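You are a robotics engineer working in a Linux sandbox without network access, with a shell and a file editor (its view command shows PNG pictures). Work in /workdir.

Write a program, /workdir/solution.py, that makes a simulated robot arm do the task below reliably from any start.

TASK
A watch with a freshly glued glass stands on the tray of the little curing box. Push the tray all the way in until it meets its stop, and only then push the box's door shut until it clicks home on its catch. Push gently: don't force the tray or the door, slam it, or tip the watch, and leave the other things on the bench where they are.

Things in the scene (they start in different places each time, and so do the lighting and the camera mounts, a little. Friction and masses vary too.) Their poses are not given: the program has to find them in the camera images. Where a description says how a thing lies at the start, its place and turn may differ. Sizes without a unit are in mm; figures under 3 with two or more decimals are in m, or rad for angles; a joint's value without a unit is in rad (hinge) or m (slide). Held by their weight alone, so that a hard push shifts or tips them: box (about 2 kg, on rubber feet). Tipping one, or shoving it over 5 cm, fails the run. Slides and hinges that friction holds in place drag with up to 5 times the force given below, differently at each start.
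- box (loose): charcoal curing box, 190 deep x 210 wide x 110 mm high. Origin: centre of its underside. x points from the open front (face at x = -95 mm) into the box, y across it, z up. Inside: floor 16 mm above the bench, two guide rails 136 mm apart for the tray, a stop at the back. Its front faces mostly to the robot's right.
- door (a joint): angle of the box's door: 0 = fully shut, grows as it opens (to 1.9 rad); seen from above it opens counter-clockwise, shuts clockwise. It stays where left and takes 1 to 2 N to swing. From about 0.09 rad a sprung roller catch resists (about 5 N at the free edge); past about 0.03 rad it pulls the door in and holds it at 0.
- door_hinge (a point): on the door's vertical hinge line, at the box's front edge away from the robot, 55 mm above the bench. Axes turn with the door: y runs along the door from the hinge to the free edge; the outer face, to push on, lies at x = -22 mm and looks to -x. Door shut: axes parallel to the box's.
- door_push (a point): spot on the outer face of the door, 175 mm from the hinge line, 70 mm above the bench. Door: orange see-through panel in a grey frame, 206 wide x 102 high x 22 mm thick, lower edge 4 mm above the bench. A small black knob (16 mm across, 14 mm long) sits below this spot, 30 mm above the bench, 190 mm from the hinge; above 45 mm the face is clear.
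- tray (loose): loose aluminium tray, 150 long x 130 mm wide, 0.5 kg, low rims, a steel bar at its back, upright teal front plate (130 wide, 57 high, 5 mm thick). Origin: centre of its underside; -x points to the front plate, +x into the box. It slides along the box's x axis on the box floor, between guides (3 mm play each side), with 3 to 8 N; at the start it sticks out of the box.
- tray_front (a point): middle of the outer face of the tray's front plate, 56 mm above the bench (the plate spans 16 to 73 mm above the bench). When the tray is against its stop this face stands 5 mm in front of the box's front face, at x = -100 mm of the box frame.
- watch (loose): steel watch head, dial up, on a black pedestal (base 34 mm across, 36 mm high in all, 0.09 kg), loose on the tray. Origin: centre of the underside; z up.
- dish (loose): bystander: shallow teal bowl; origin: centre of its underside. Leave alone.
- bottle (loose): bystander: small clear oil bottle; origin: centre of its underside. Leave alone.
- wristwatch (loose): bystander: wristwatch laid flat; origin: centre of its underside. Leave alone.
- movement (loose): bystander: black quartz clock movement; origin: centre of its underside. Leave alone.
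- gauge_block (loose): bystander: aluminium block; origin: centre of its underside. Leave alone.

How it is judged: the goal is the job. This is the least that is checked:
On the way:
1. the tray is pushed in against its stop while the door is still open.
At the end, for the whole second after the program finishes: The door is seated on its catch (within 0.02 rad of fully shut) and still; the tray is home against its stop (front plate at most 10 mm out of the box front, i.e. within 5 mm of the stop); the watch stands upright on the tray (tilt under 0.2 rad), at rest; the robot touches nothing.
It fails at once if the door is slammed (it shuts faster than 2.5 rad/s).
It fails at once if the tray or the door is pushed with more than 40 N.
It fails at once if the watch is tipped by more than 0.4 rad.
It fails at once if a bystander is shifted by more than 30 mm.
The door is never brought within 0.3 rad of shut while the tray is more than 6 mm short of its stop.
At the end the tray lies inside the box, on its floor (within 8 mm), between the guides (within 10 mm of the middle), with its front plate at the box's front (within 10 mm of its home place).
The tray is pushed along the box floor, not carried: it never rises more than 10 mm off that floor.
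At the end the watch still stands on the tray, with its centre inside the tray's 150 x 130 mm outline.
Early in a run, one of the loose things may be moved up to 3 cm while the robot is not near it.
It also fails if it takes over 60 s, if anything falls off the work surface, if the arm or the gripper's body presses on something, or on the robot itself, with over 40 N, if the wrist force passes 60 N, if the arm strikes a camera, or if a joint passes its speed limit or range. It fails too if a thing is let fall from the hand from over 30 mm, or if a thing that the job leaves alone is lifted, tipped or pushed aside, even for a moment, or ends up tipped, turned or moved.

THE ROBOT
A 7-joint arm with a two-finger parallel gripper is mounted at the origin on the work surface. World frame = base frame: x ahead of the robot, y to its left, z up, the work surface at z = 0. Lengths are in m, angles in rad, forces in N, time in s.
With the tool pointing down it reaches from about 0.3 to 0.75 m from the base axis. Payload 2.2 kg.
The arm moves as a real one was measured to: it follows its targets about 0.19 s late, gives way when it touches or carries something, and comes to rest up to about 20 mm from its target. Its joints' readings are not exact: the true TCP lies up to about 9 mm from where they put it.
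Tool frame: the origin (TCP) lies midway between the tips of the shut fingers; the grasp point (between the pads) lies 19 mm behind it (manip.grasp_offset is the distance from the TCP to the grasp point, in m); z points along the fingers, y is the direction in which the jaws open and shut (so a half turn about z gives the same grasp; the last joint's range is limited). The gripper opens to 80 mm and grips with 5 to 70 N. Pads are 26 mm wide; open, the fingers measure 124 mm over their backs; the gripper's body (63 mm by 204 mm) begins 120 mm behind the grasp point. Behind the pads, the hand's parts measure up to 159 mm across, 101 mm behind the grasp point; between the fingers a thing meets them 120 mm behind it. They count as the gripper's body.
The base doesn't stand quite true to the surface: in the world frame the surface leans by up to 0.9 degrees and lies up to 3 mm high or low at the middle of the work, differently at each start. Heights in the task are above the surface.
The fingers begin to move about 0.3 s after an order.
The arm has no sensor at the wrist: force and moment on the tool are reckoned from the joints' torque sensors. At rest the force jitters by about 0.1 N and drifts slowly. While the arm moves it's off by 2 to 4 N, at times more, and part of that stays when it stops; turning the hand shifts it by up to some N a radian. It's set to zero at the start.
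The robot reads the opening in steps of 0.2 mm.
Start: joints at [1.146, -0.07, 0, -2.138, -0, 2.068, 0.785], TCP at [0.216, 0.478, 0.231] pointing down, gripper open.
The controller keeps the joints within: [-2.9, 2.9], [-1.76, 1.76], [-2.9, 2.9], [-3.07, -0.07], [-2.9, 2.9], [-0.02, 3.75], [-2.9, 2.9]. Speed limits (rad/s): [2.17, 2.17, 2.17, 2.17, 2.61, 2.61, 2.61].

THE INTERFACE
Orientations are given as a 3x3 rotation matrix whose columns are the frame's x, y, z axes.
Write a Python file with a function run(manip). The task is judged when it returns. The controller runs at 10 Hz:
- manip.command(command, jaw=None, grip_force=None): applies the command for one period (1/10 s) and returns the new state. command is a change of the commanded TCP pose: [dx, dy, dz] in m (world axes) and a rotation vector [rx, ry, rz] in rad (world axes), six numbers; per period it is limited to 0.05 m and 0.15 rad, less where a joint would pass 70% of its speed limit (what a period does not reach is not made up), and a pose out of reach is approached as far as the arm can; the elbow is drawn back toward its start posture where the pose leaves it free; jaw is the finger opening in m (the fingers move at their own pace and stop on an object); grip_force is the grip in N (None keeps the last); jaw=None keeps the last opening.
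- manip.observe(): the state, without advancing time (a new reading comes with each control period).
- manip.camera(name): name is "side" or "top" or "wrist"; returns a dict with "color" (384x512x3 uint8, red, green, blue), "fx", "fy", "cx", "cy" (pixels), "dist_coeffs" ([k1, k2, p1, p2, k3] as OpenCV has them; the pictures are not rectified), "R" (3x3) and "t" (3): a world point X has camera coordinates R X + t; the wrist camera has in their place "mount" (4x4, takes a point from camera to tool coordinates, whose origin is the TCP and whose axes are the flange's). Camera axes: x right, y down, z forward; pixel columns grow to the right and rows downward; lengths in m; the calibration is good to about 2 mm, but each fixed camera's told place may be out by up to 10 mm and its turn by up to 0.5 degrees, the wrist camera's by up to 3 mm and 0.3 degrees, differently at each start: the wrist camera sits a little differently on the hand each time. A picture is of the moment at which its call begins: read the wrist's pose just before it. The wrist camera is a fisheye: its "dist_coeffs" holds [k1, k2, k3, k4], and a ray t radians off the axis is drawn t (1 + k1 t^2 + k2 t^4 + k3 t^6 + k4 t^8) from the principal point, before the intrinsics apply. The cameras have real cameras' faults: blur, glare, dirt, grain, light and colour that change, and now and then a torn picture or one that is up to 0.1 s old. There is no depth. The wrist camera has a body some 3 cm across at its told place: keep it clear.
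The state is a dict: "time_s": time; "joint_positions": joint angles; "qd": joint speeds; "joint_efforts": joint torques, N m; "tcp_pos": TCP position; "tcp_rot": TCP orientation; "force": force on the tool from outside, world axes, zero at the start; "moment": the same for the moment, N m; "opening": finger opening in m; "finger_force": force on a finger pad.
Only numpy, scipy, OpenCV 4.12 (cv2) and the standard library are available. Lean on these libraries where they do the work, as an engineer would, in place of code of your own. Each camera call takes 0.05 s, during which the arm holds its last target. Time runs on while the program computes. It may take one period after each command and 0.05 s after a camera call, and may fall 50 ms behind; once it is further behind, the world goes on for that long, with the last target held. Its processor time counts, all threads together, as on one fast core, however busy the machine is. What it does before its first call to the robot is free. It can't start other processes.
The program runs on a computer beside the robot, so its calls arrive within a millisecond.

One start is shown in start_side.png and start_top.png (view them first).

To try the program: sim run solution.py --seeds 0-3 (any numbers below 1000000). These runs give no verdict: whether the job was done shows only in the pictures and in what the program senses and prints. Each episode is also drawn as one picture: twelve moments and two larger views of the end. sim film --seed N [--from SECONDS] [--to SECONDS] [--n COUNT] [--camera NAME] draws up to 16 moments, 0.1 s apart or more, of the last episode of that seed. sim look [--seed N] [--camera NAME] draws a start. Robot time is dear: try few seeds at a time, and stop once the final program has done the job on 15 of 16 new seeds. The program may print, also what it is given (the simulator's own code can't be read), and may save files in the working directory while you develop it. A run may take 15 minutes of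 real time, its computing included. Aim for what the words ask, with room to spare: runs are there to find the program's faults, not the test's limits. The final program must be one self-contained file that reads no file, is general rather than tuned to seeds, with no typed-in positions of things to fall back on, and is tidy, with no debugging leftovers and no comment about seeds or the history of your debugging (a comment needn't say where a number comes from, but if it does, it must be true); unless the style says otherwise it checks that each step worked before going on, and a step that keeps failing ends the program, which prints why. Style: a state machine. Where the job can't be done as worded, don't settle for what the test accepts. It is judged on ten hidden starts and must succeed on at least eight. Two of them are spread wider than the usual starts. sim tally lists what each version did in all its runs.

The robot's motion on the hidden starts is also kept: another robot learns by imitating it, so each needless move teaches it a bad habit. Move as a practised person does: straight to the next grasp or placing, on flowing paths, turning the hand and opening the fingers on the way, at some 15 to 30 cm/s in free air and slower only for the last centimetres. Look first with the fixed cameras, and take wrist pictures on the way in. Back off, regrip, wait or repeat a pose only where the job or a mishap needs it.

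View /workdir/start_side.png

View /workdir/start_top.png

```bash
cd /workdir; ls -la; sim --help; sim run --help; sim look --help; sim film --help; nproc; python3 -c "import cv2,scipy,numpy;print(cv2.__version__,scipy.__version__,numpy.__version__)"; python3 -c "import matplotlib"
```

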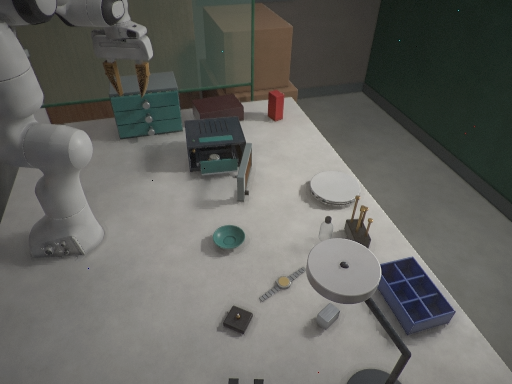

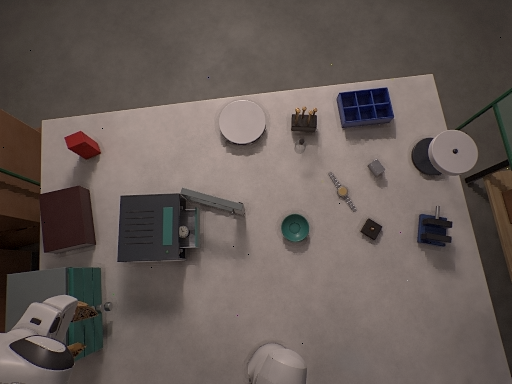

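```text
total 468
drwxr-xr-x  3 agent agent   4096 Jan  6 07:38 .
drwxr-xr-x 23 root  root    4096 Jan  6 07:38 ..
drwxr-xr-x  2 agent agent   4096 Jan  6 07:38 pics
-rw-r--r--  1 agent agent 238562 Jan  1  1970 start_side.png
-rw-r--r--  1 agent agent 223350 Jan  1  1970 start_top.png
usage: sim [-h] {run,look,film,tally} ...

positional arguments:
  {run,look,film,tally}

options:
  -h, --help            show this help message and exit
usage: sim run [-h] [--seeds SEEDS] [--film] program

positional arguments:
  program

options:
  -h, --help     show this help message and exit
  --seeds SEEDS
  --film
usage: sim look [-h] [--seed SEED] [--camera CAMERA]

options:
  -h, --help       show this help message and exit
  --seed SEED
  --camera CAMERA
usage: sim film [-h] [--seed SEED] [--from START] [--to STOP] [--n N]
                [--camera CAMERA]

options:
  -h, --help       show this help message and exit
  --seed SEED
  --from START
  --to STOP
  --n N
  --camera CAMERA
4
4.12.0 1.16.1 2.3.5
Traceback (most recent call last):
  File "<string>", line 1, in <module>
    import matplotlib
ModuleNotFoundError: No module named 'matplotlib'
```

```bash
cd /workdir; for s in 0 1; do sim look --seed $s; done; sim look --seed 0 --camera wrist; ls -la pics; sim tally
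```

```text
picture: /workdir/pics/look_1.png
picture: /workdir/pics/look_2.png
picture: /workdir/pics/look_3.png
total 800
drwxr-xr-x 2 agent agent   4096 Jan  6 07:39 .
drwxr-xr-x 3 agent agent   4096 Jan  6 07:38 ..
-rw-r--r-- 1 agent agent 241541 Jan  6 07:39 look_1.png
-rw-r--r-- 1 agent agent 242075 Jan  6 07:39 look_2.png
-rw-r--r-- 1 agent agent 321050 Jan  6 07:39 look_3.png
no runs yet
```

View /workdir/pics/look_1.png

View /workdir/pics/look_2.png

View /workdir/pics/look_3.png

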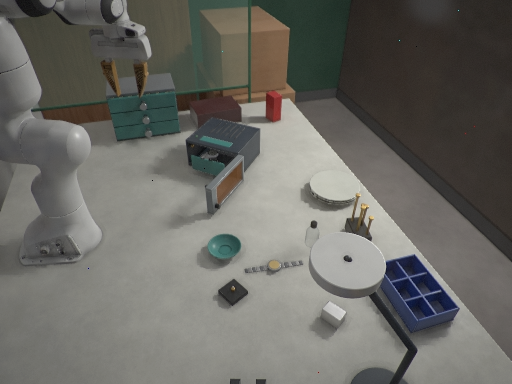

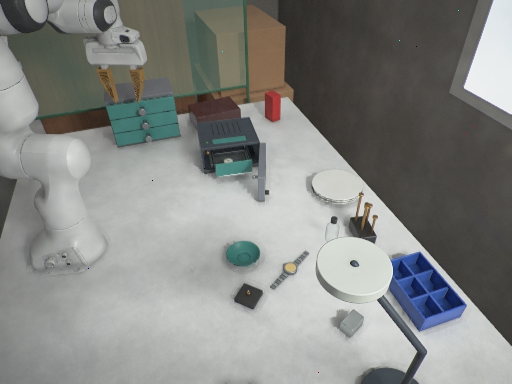

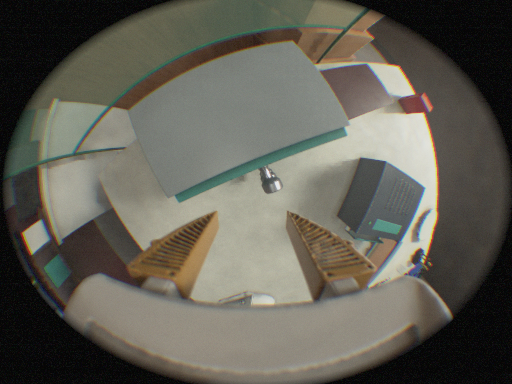

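```bash
cd /workdir; mkdir -p data dev; cat > dev/grab.py <<'E'
import pickle, numpy as np, os, time
def run(manip):
    d={'state':manip.observe()}
    for n in ('side','top','wrist'):
        d[n]=[manip.camera(n) for _ in range(3)]
    i=0
    while os.path.exists(f'/workdir/data/g{i}.pkl'): i+=1
    pickle.dump(d,open(f'/workdir/data/g{i}.pkl','wb'))
    print('saved',i)
    if i==0:
        print(d['state'], manip.grasp_offset)
        for n in ('side','top','wrist'): print(n,{k:v for k,v in d[n][0].items() if k!='color'})
E
time sim run dev/grab.py --seeds 0-0; ls data
```

```text
seed 0: ran (1.75 s)
  peaks (forces smoothed over 0.04 s; joint_speed as a share of its limit): {'wrist_N': 0.02, 'joint_speed': 0.0}
  printed:
    saved 0
    {'time_s': 0.0, 'joint_positions': array([ 1.14599347e+00, -6.43246737e-02,  1.29460759e-05, -2.13854646e+00,
           -9.49868824e-08,  2.06805439e+00,  7.85012598e-01]), 'qd': array([-7.22312196e-04, -2.25638722e-04, -4.15949828e-04, -2.40396521e-04,
            3.71396543e-04,  7.26803846e-04,  9.41027608e-05]), 'joint_efforts': array([-1.06541551e-01, -2.90062910e+01, -1.70476460e-01,  2.31840476e+01,
            5.50988113e-01,  2.52776617e+00, -1.94164537e-03]), 'tcp_pos': array([0.21605834, 0.47765608, 0.22782479]), 'tcp_rot': array([[ 4.12133005e-01,  9.11120151e-01, -2.54091653e-03],
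           [ 9.11102821e-01, -4.12140838e-01, -5.61961615e-03],
           [-6.16736098e-03,  9.93076299e-07, -9.99980982e-01]]), 'force': array([0., 0., 0.]), 'moment': array([-0.00320397, -0.00207245, -0.00481928]), 'finger_force': 0.0, 'opening': 0.080545} 0.0189
    side {'fx': 370.49066666666664, 'fy': 370.3306666666667, 'cx': 255.6653333333333, 'cy': 195.94799999999998, 'dist_coeffs': array([-7.390e-03, -5.318e-02, -5.800e-04,  2.000e-05,  3.621e-02]), 'R': array([[ 9.58068286e-01, -2.86539593e-01,  4.71062803e-04],
           [-1.78973079e-01, -5.99693184e-01, -7.79959436e-01],
           [ 2.23771752e-01,  7.47170092e-01, -6.25829894e-01]]), 't': array([-0.52495674,  0.12981018,  1.09001913])}
    top {'fx': 345.12, 'fy': 344.74666666666667, 'cx': 263.21733333333333, 'cy': 191.98, 'dist_coeffs': array([-5.457e-02,  6.415e-02,  2.800e-04, -1.000e-05, -2.073e-02]), 'R': array([[-0.02785897, -0.99955299, -0.01084878],
           [-0.97676901,  0.02952764, -0.21225083],
           [ 0.21247629,  0.00468366, -0.977155  ]]), 't': array([-0.02273222,  0.54360386,  1.10101518])}
    wrist {'fx': 173.67466666666667, 'fy': 154.57066666666665, 'cx': 254.9933333333333, 'cy': 197.11599999999999, 'dist_coeffs': array([-0.01477, -0.03108,  0.00975, -0.00104]), 'mount': array([[-1.79754989e-04, -9.62392484e-01, -2.71662797e-01,
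             8.13891501e-02],
           [ 9.99999910e-01, -2.77689598e-04,  3.22058854e-04,
             5.44663169e-03],
           [-3.85384953e-04, -2.71662714e-01,  9.62392447e-01,
            -1.85546667e-01],
           [ 0.00000000e+00,  0.00000000e+00,  0.00000000e+00,
             1.00000000e+00]])}
1 run
g0.pkl

real	0m3.438s
user	0m0.026s
sys	0m0.000s
```

```bash
cd /workdir; sim run dev/grab.py --seeds 1-23 | grep -v peaks | tr '\n' ' '; cat > dev/mont.py <<'E'
import pickle,cv2,numpy as np,sys
for name,(x0,y0,w,h) in dict(top=(70,130,220,180),side=(140,80,170,160)).items():
  for k in range(2):
    t=[]
    for i in range(12*k,12*k+12):
        d=pickle.load(open(f'data/g{i}.pkl','rb'))
        im=d[name][0]['color'][y0:y0+h,x0:x0+w,::-1]
        im=cv2.resize(im,None,fx=2.2,fy=2.2,interpolation=cv2.INTER_CUBIC)
        cv2.putText(im,str(i),(5,20),0,.7,(0,255,255),2)
        t.append(im)
    cv2.imwrite(f'dev/m_{name}{k}.png',np.vstack([np.hstack(t[j:j+4]) for j in (0,4,8)]))
E
python3 dev/mont.py
```

```text
seed 1: ran (1.75 s)   printed:     saved 1 seed 2: ran (1.75 s)   printed:     saved 2 seed 3: ran (1.75 s)   printed:     saved 3 seed 4: ran (1.75 s)   printed:     saved 4 seed 5: ran (1.75 s)   printed:     saved 5 seed 6: ran (1.75 s)   printed:     saved 6 seed 7: ran (1.75 s)   printed:     saved 7 seed 8: ran (1.75 s)   printed:     saved 8 seed 9: ran (1.75 s)   printed:     saved 9 seed 10: ran (1.75 s)   printed:     saved 10 seed 11: ran (1.75 s)   printed:     saved 11 seed 12: ran (1.75 s)   printed:     saved 12 seed 13: ran (1.75 s)   printed:     saved 13 seed 14: ran (1.75 s)   printed:     saved 14 seed 15: ran (1.75 s)   printed:     saved 15 seed 16: ran (1.75 s)   printed:     saved 16 seed 17: ran (1.75 s)   printed:     saved 17 seed 18: ran (1.75 s)   printed:     saved 18 seed 19: ran (1.75 s)   printed:     saved 19 seed 20: ran (1.75 s)   printed:     saved 20 seed 21: ran (1.75 s)   printed:     saved 22 seed 22: ran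 (1.75 s)   printed:     saved 21 seed 23: ran (1.75 s)   printed:     saved 23 23 run
```

View /workdir/dev/m_top0.png

View /workdir/dev/m_top1.png

View /workdir/dev/m_side0.png

View /workdir/dev/m_side1.png

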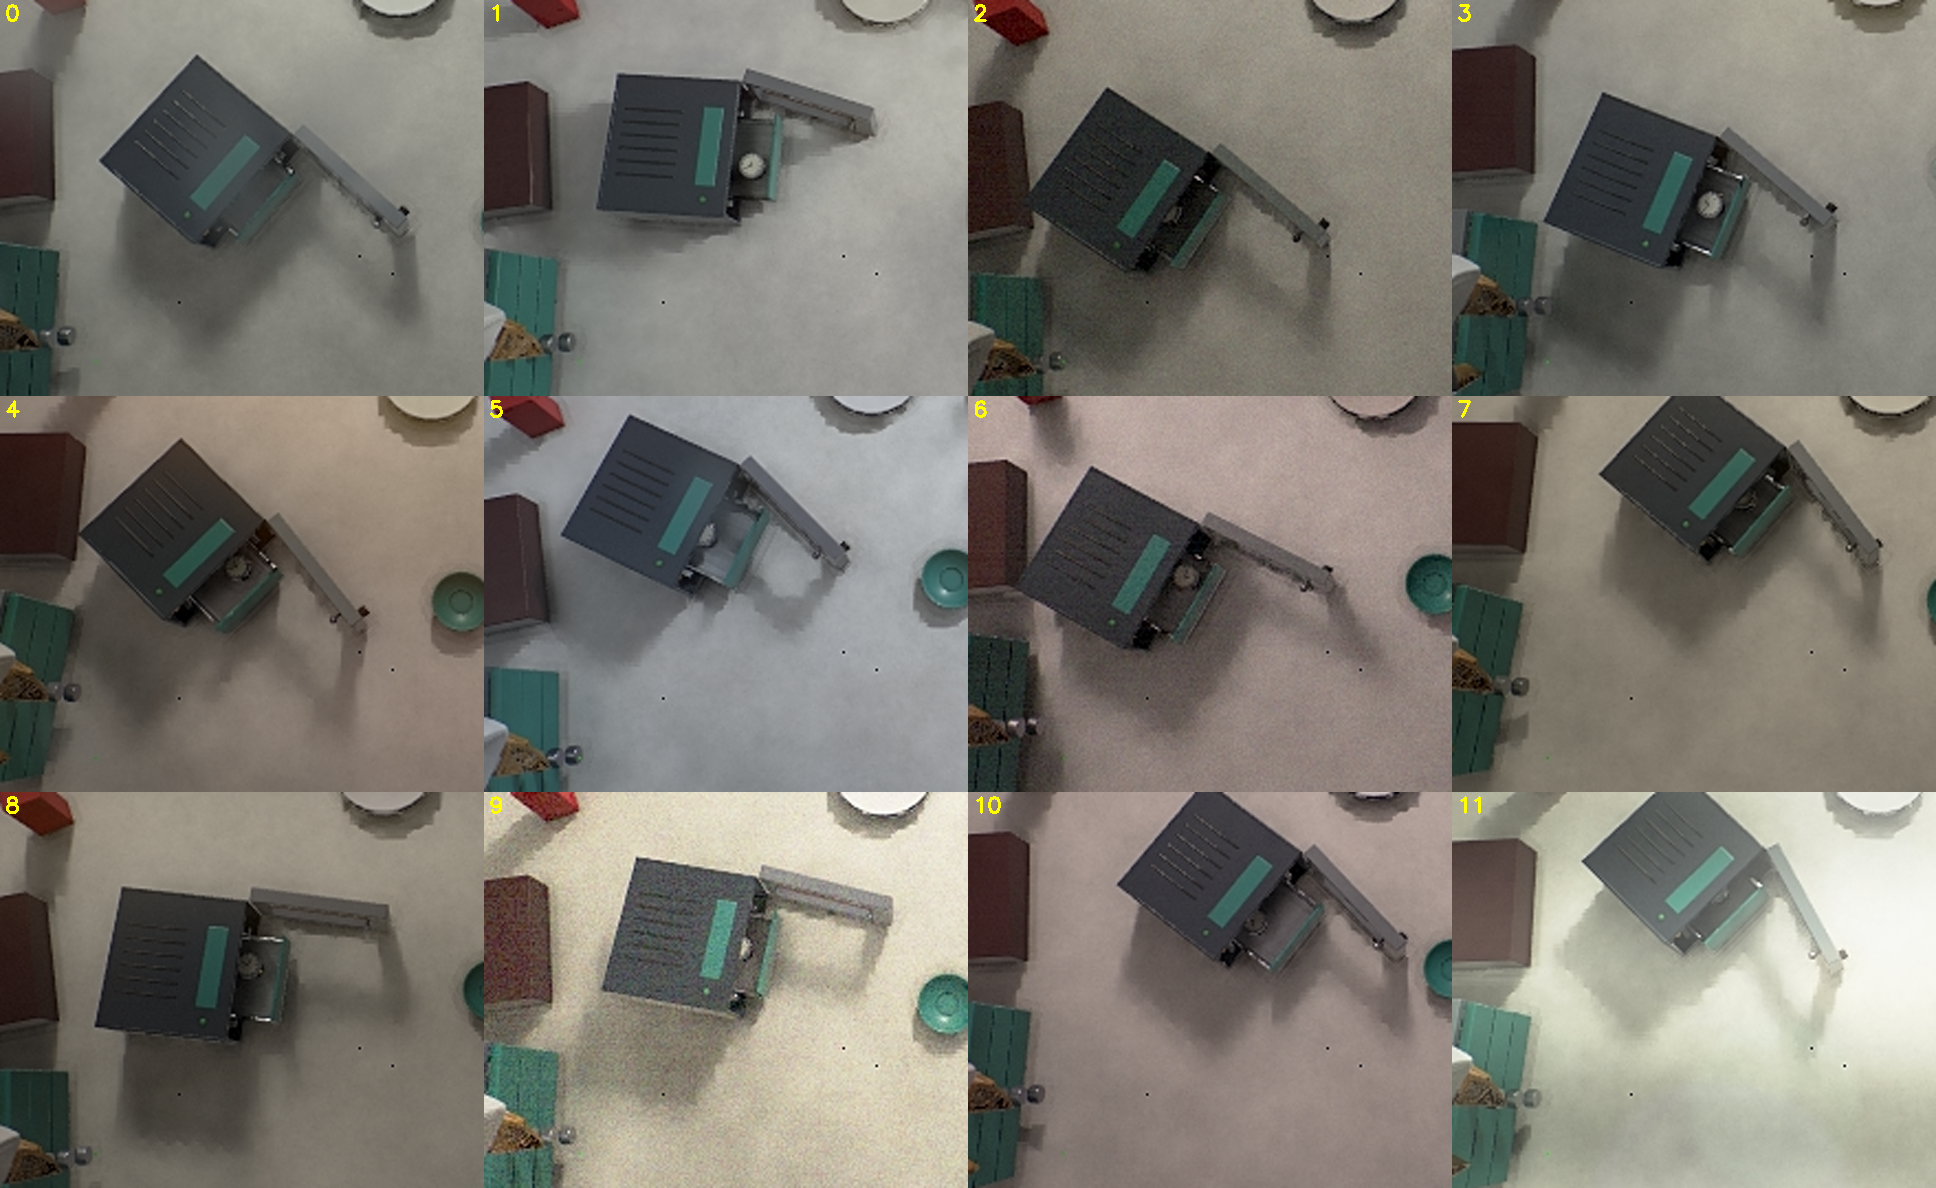

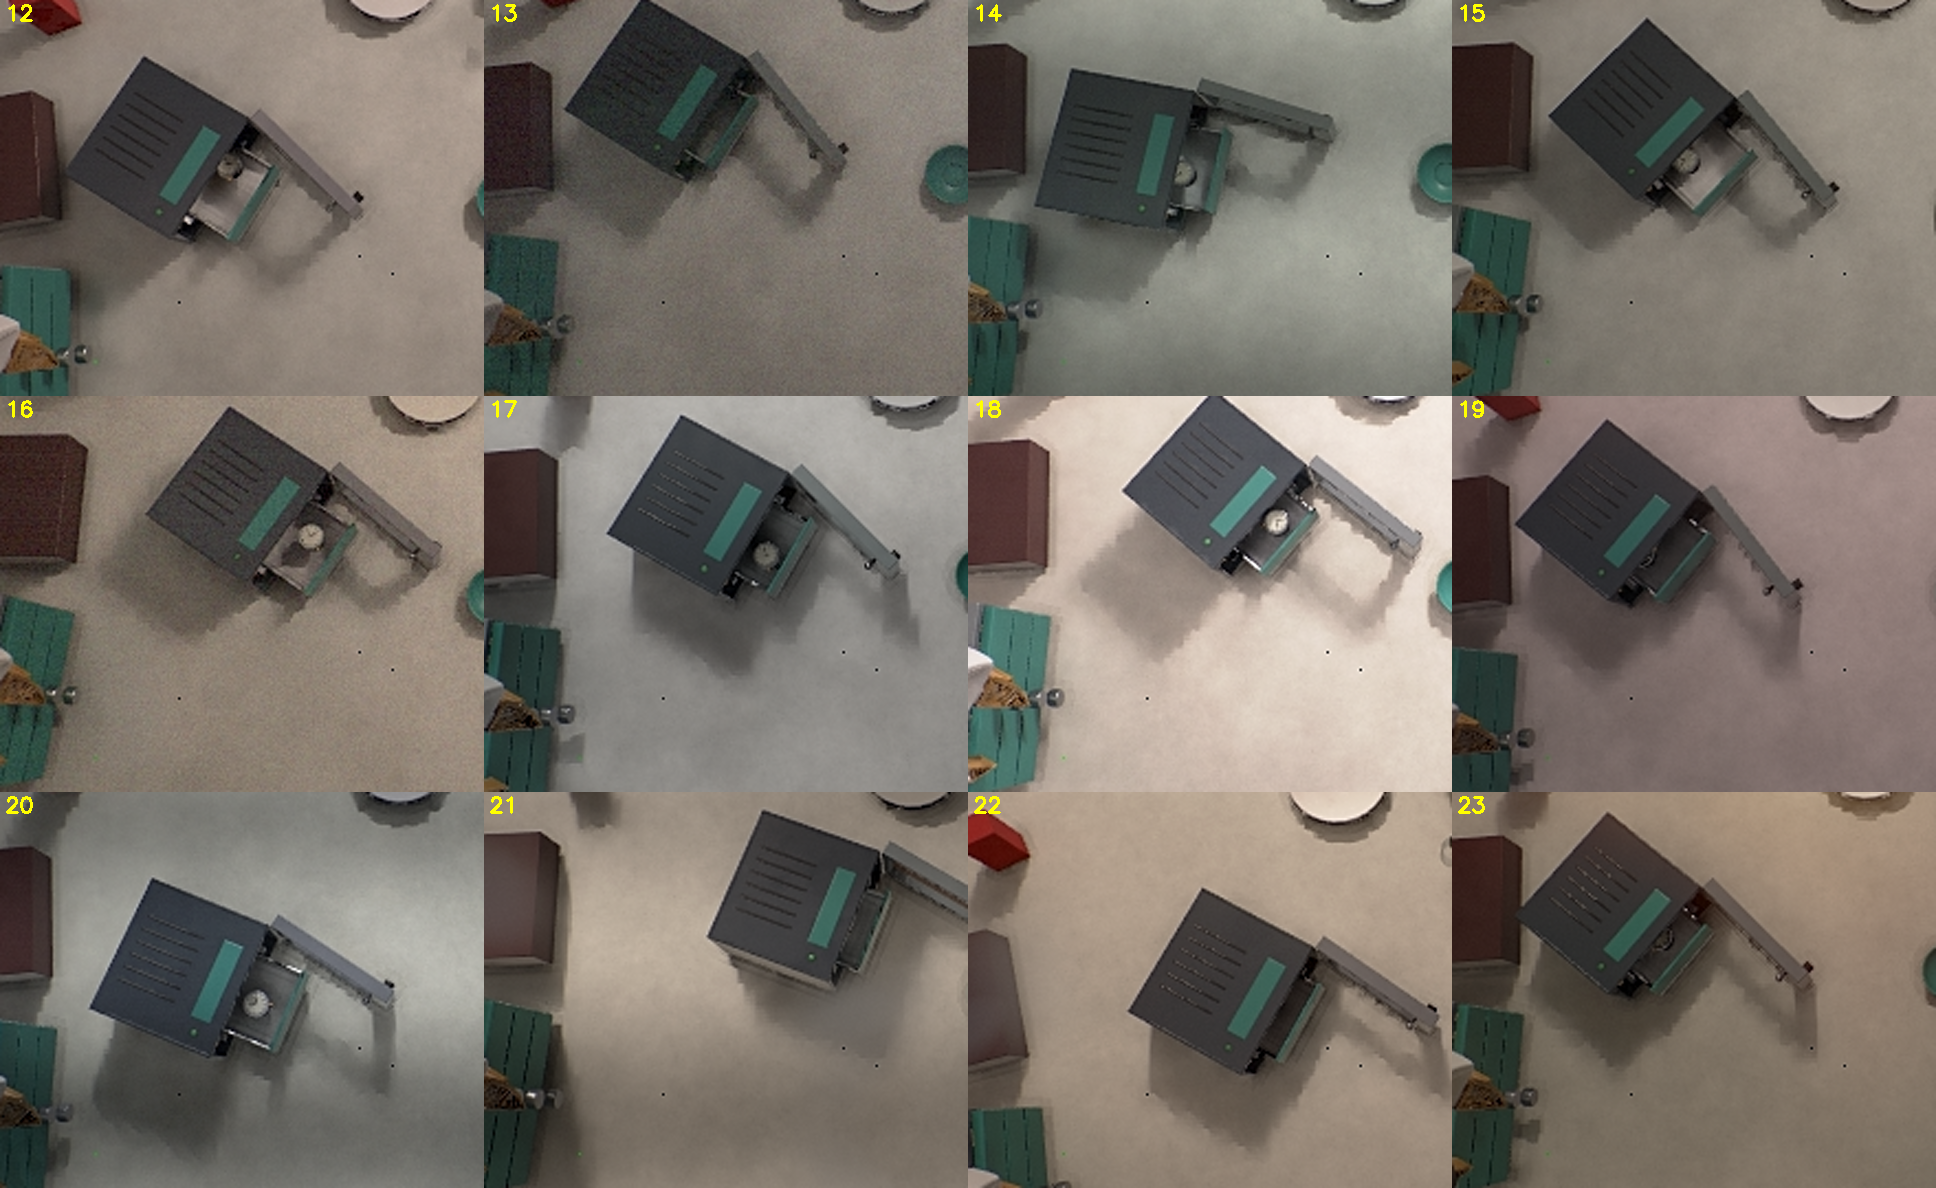

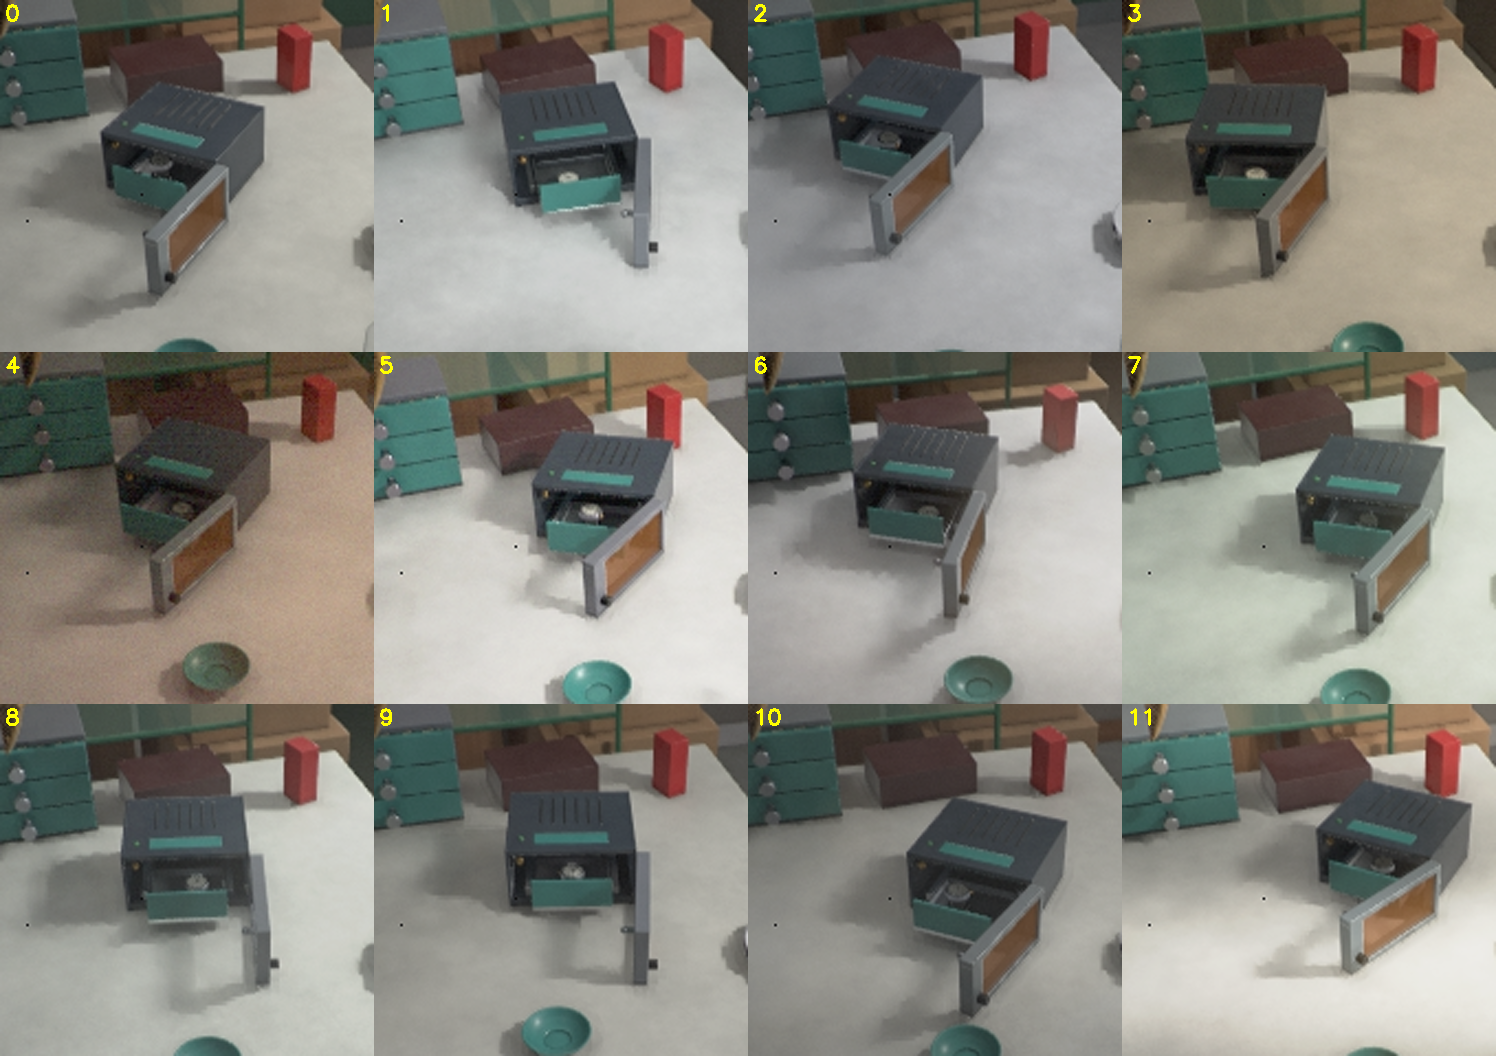

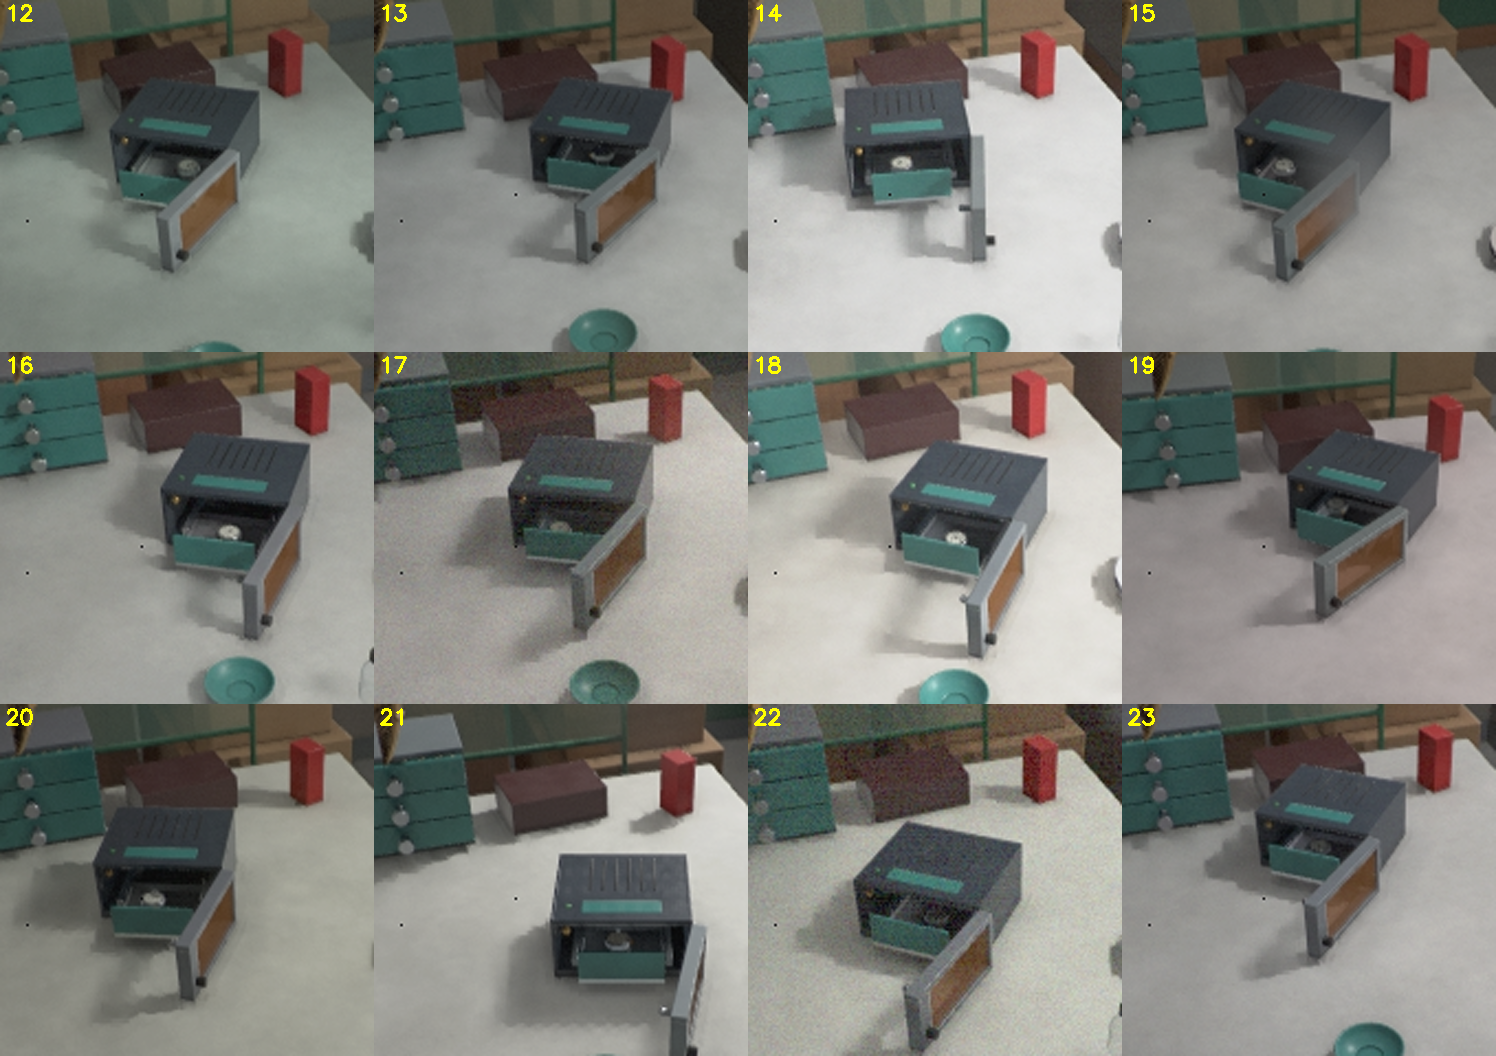

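```bash
cd /workdir; cat > dev/rect.py <<'E'
import pickle,cv2,numpy as np
def proj(c,P):
    return cv2.projectPoints(P.reshape(-1,3),cv2.Rodrigues(c['R'])[0],c['t'],np.array([[c['fx'],0,c['cx']],[0,c['fy'],c['cy']],[0,0,1]]),c['dist_coeffs'])[0].reshape(P.shape[:-1]+(2,)).astype(np.float32)
acc=[];T=[]
for i in range(24):
    d=pickle.load(open(f'data/g{i}.pkl','rb'));c=d['top'][0]
    im=np.mean([x['color'] for x in d['top']],0).astype(np.float32)
    X,Y=np.meshgrid(np.arange(.2,.85,.002),np.arange(-.1,.55,.002))
    uv=proj(c,np.dstack([X,Y,X*0+.11]))
    r=cv2.remap(im,uv,None,cv2.INTER_LINEAR)
    g=cv2.GaussianBlur(r,(0,0),1)
    t=(g[...,1]-g[...,0])/(g[...,1]+g[...,0]+10)
    n,l,st,ce=cv2.connectedComponentsWithStats((t>.15).astype(np.uint8))
    for k in range(1,n):
        (cx,cy),(w,h),a=cv2.minAreaRect(np.argwhere(l==k)[:,::-1].astype(np.float32))
        if w<h: w,h,a=h,w,a+90
        if 52<w<70 and 11<h<17 and st[k,4]>600:
            pts=np.argwhere(l==k)[:,::-1]; v=np.linalg.svd(pts-pts.mean(0),full_matrices=False)[2][1]; v=v*np.sign(v[1]); yaw=np.arctan2(v[1],v[0])
            o=np.array([.2,-.1])+ce[k]*.002
            print(i,o.round(3),np.degrees(yaw).round(1),round(w*2),round(h*2))
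            U,V=np.meshgrid(np.arange(-.12,.2,.0005),np.arange(-.16,.16,.0005))
            P=np.dstack([o[0]+U*v[0]-V*v[1],o[1]+U*v[1]+V*v[0],U*0+.11])
            acc.append(cv2.remap(im,proj(c,P),None,cv2.INTER_CUBIC))
m=np.mean(acc,0);cv2.imwrite('dev/a.png',m[...,::-1]*1.5)
def edges(p,x0):
    g=np.abs(np.gradient(p,axis=0)).sum(1); return [(round(x0+k*.5,1),round(float(g[k]),1)) for k in range(1,len(g)-1) if g[k]>g[k-1] and g[k]>=g[k+1] and g[k]>1.5]
print(edges(m[280:360].mean(0),-120)); print(edges(m[:,230:250].mean(1),-160));print(edges(m[:,300:320].mean(1),-160));print(edges(m[:,400:450].mean(1),-160))
E
python3 dev/rect.py
```

View /workdir/dev/a.png

```text
1 [0.522 0.282] 83.7 122 33
4 [0.465 0.318] 50.9 117 32
6 [0.467 0.329] 62.7 119 29
7 [0.572 0.226] 57.4 119 32
8 [0.503 0.272] 77.7 120 33
9 [0.54  0.258] 77.1 120 32
10 [0.561 0.192] 53.6 117 30
11 [0.575 0.262] 50.3 111 25
12 [0.512 0.318] 55.2 117 29
13 [0.587 0.314] 58.0 123 33
14 [0.472 0.321] 80.7 122 33
15 [0.51  0.301] 50.3 121 31
16 [0.543 0.214] 61.8 116 28
17 [0.525 0.256] 62.2 122 34
18 [0.551 0.214] 51.6 117 30
19 [0.552 0.329] 51.0 117 31
21 [0.548 0.095] 72.5 120 30
22 [0.482 0.178] 51.5 117 28
23 [0.507 0.328] 52.5 116 31
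[(-117.0, 1.9), (-108.0, 2.2), (-95.5, 2.2), (-85.5, 1.5), (-80.5, 2.0), (-74.0, 1.9), (-68.5, 2.7), (-59.5, 1.6), (-53.5, 2.7), (-33.5, 5.4), (-19.5, 2.2), (-15.0, 13.5), (-10.0, 2.2), (10.0, 1.8), (15.0, 14.2), (19.5, 2.8), (45.0, 1.7), (149.5, 4.5), (155.0, 37.4), (160.0, 4.9)]
[(-111.5, 1.7), (-105.5, 30.7), (-100.0, 4.4), (-62.5, 9.6), (58.5, 10.1), (62.5, 1.6), (63.5, 1.7), (75.0, 8.1), (81.5, 9.0), (87.5, 2.2), (95.0, 1.9), (105.0, 10.0), (110.5, 1.7)]
[(-111.5, 1.5), (-105.5, 30.0), (-99.5, 5.1), (95.0, 1.6), (101.0, 1.6), (105.5, 11.1), (110.0, 2.1)]
[(-105.0, 30.6), (-99.0, 5.2), (-51.0, 5.8), (-47.0, 5.8), (-31.5, 6.8), (-27.0, 5.9), (-16.0, 1.8), (-11.0, 6.9), (-7.0, 6.1), (3.5, 2.0), (9.0, 7.0), (13.0, 6.4), (29.0, 6.5), (33.0, 6.3), (49.0, 6.2), (53.0, 5.9), (99.0, 3.2), (105.5, 14.0), (121.5, 1.7), (131.5, 1.8)]
[ WARN:0@2.536] global loadsave.cpp:1063 imwrite_ Unsupported depth image for selected encoder is fallbacked to CV_8U.
```

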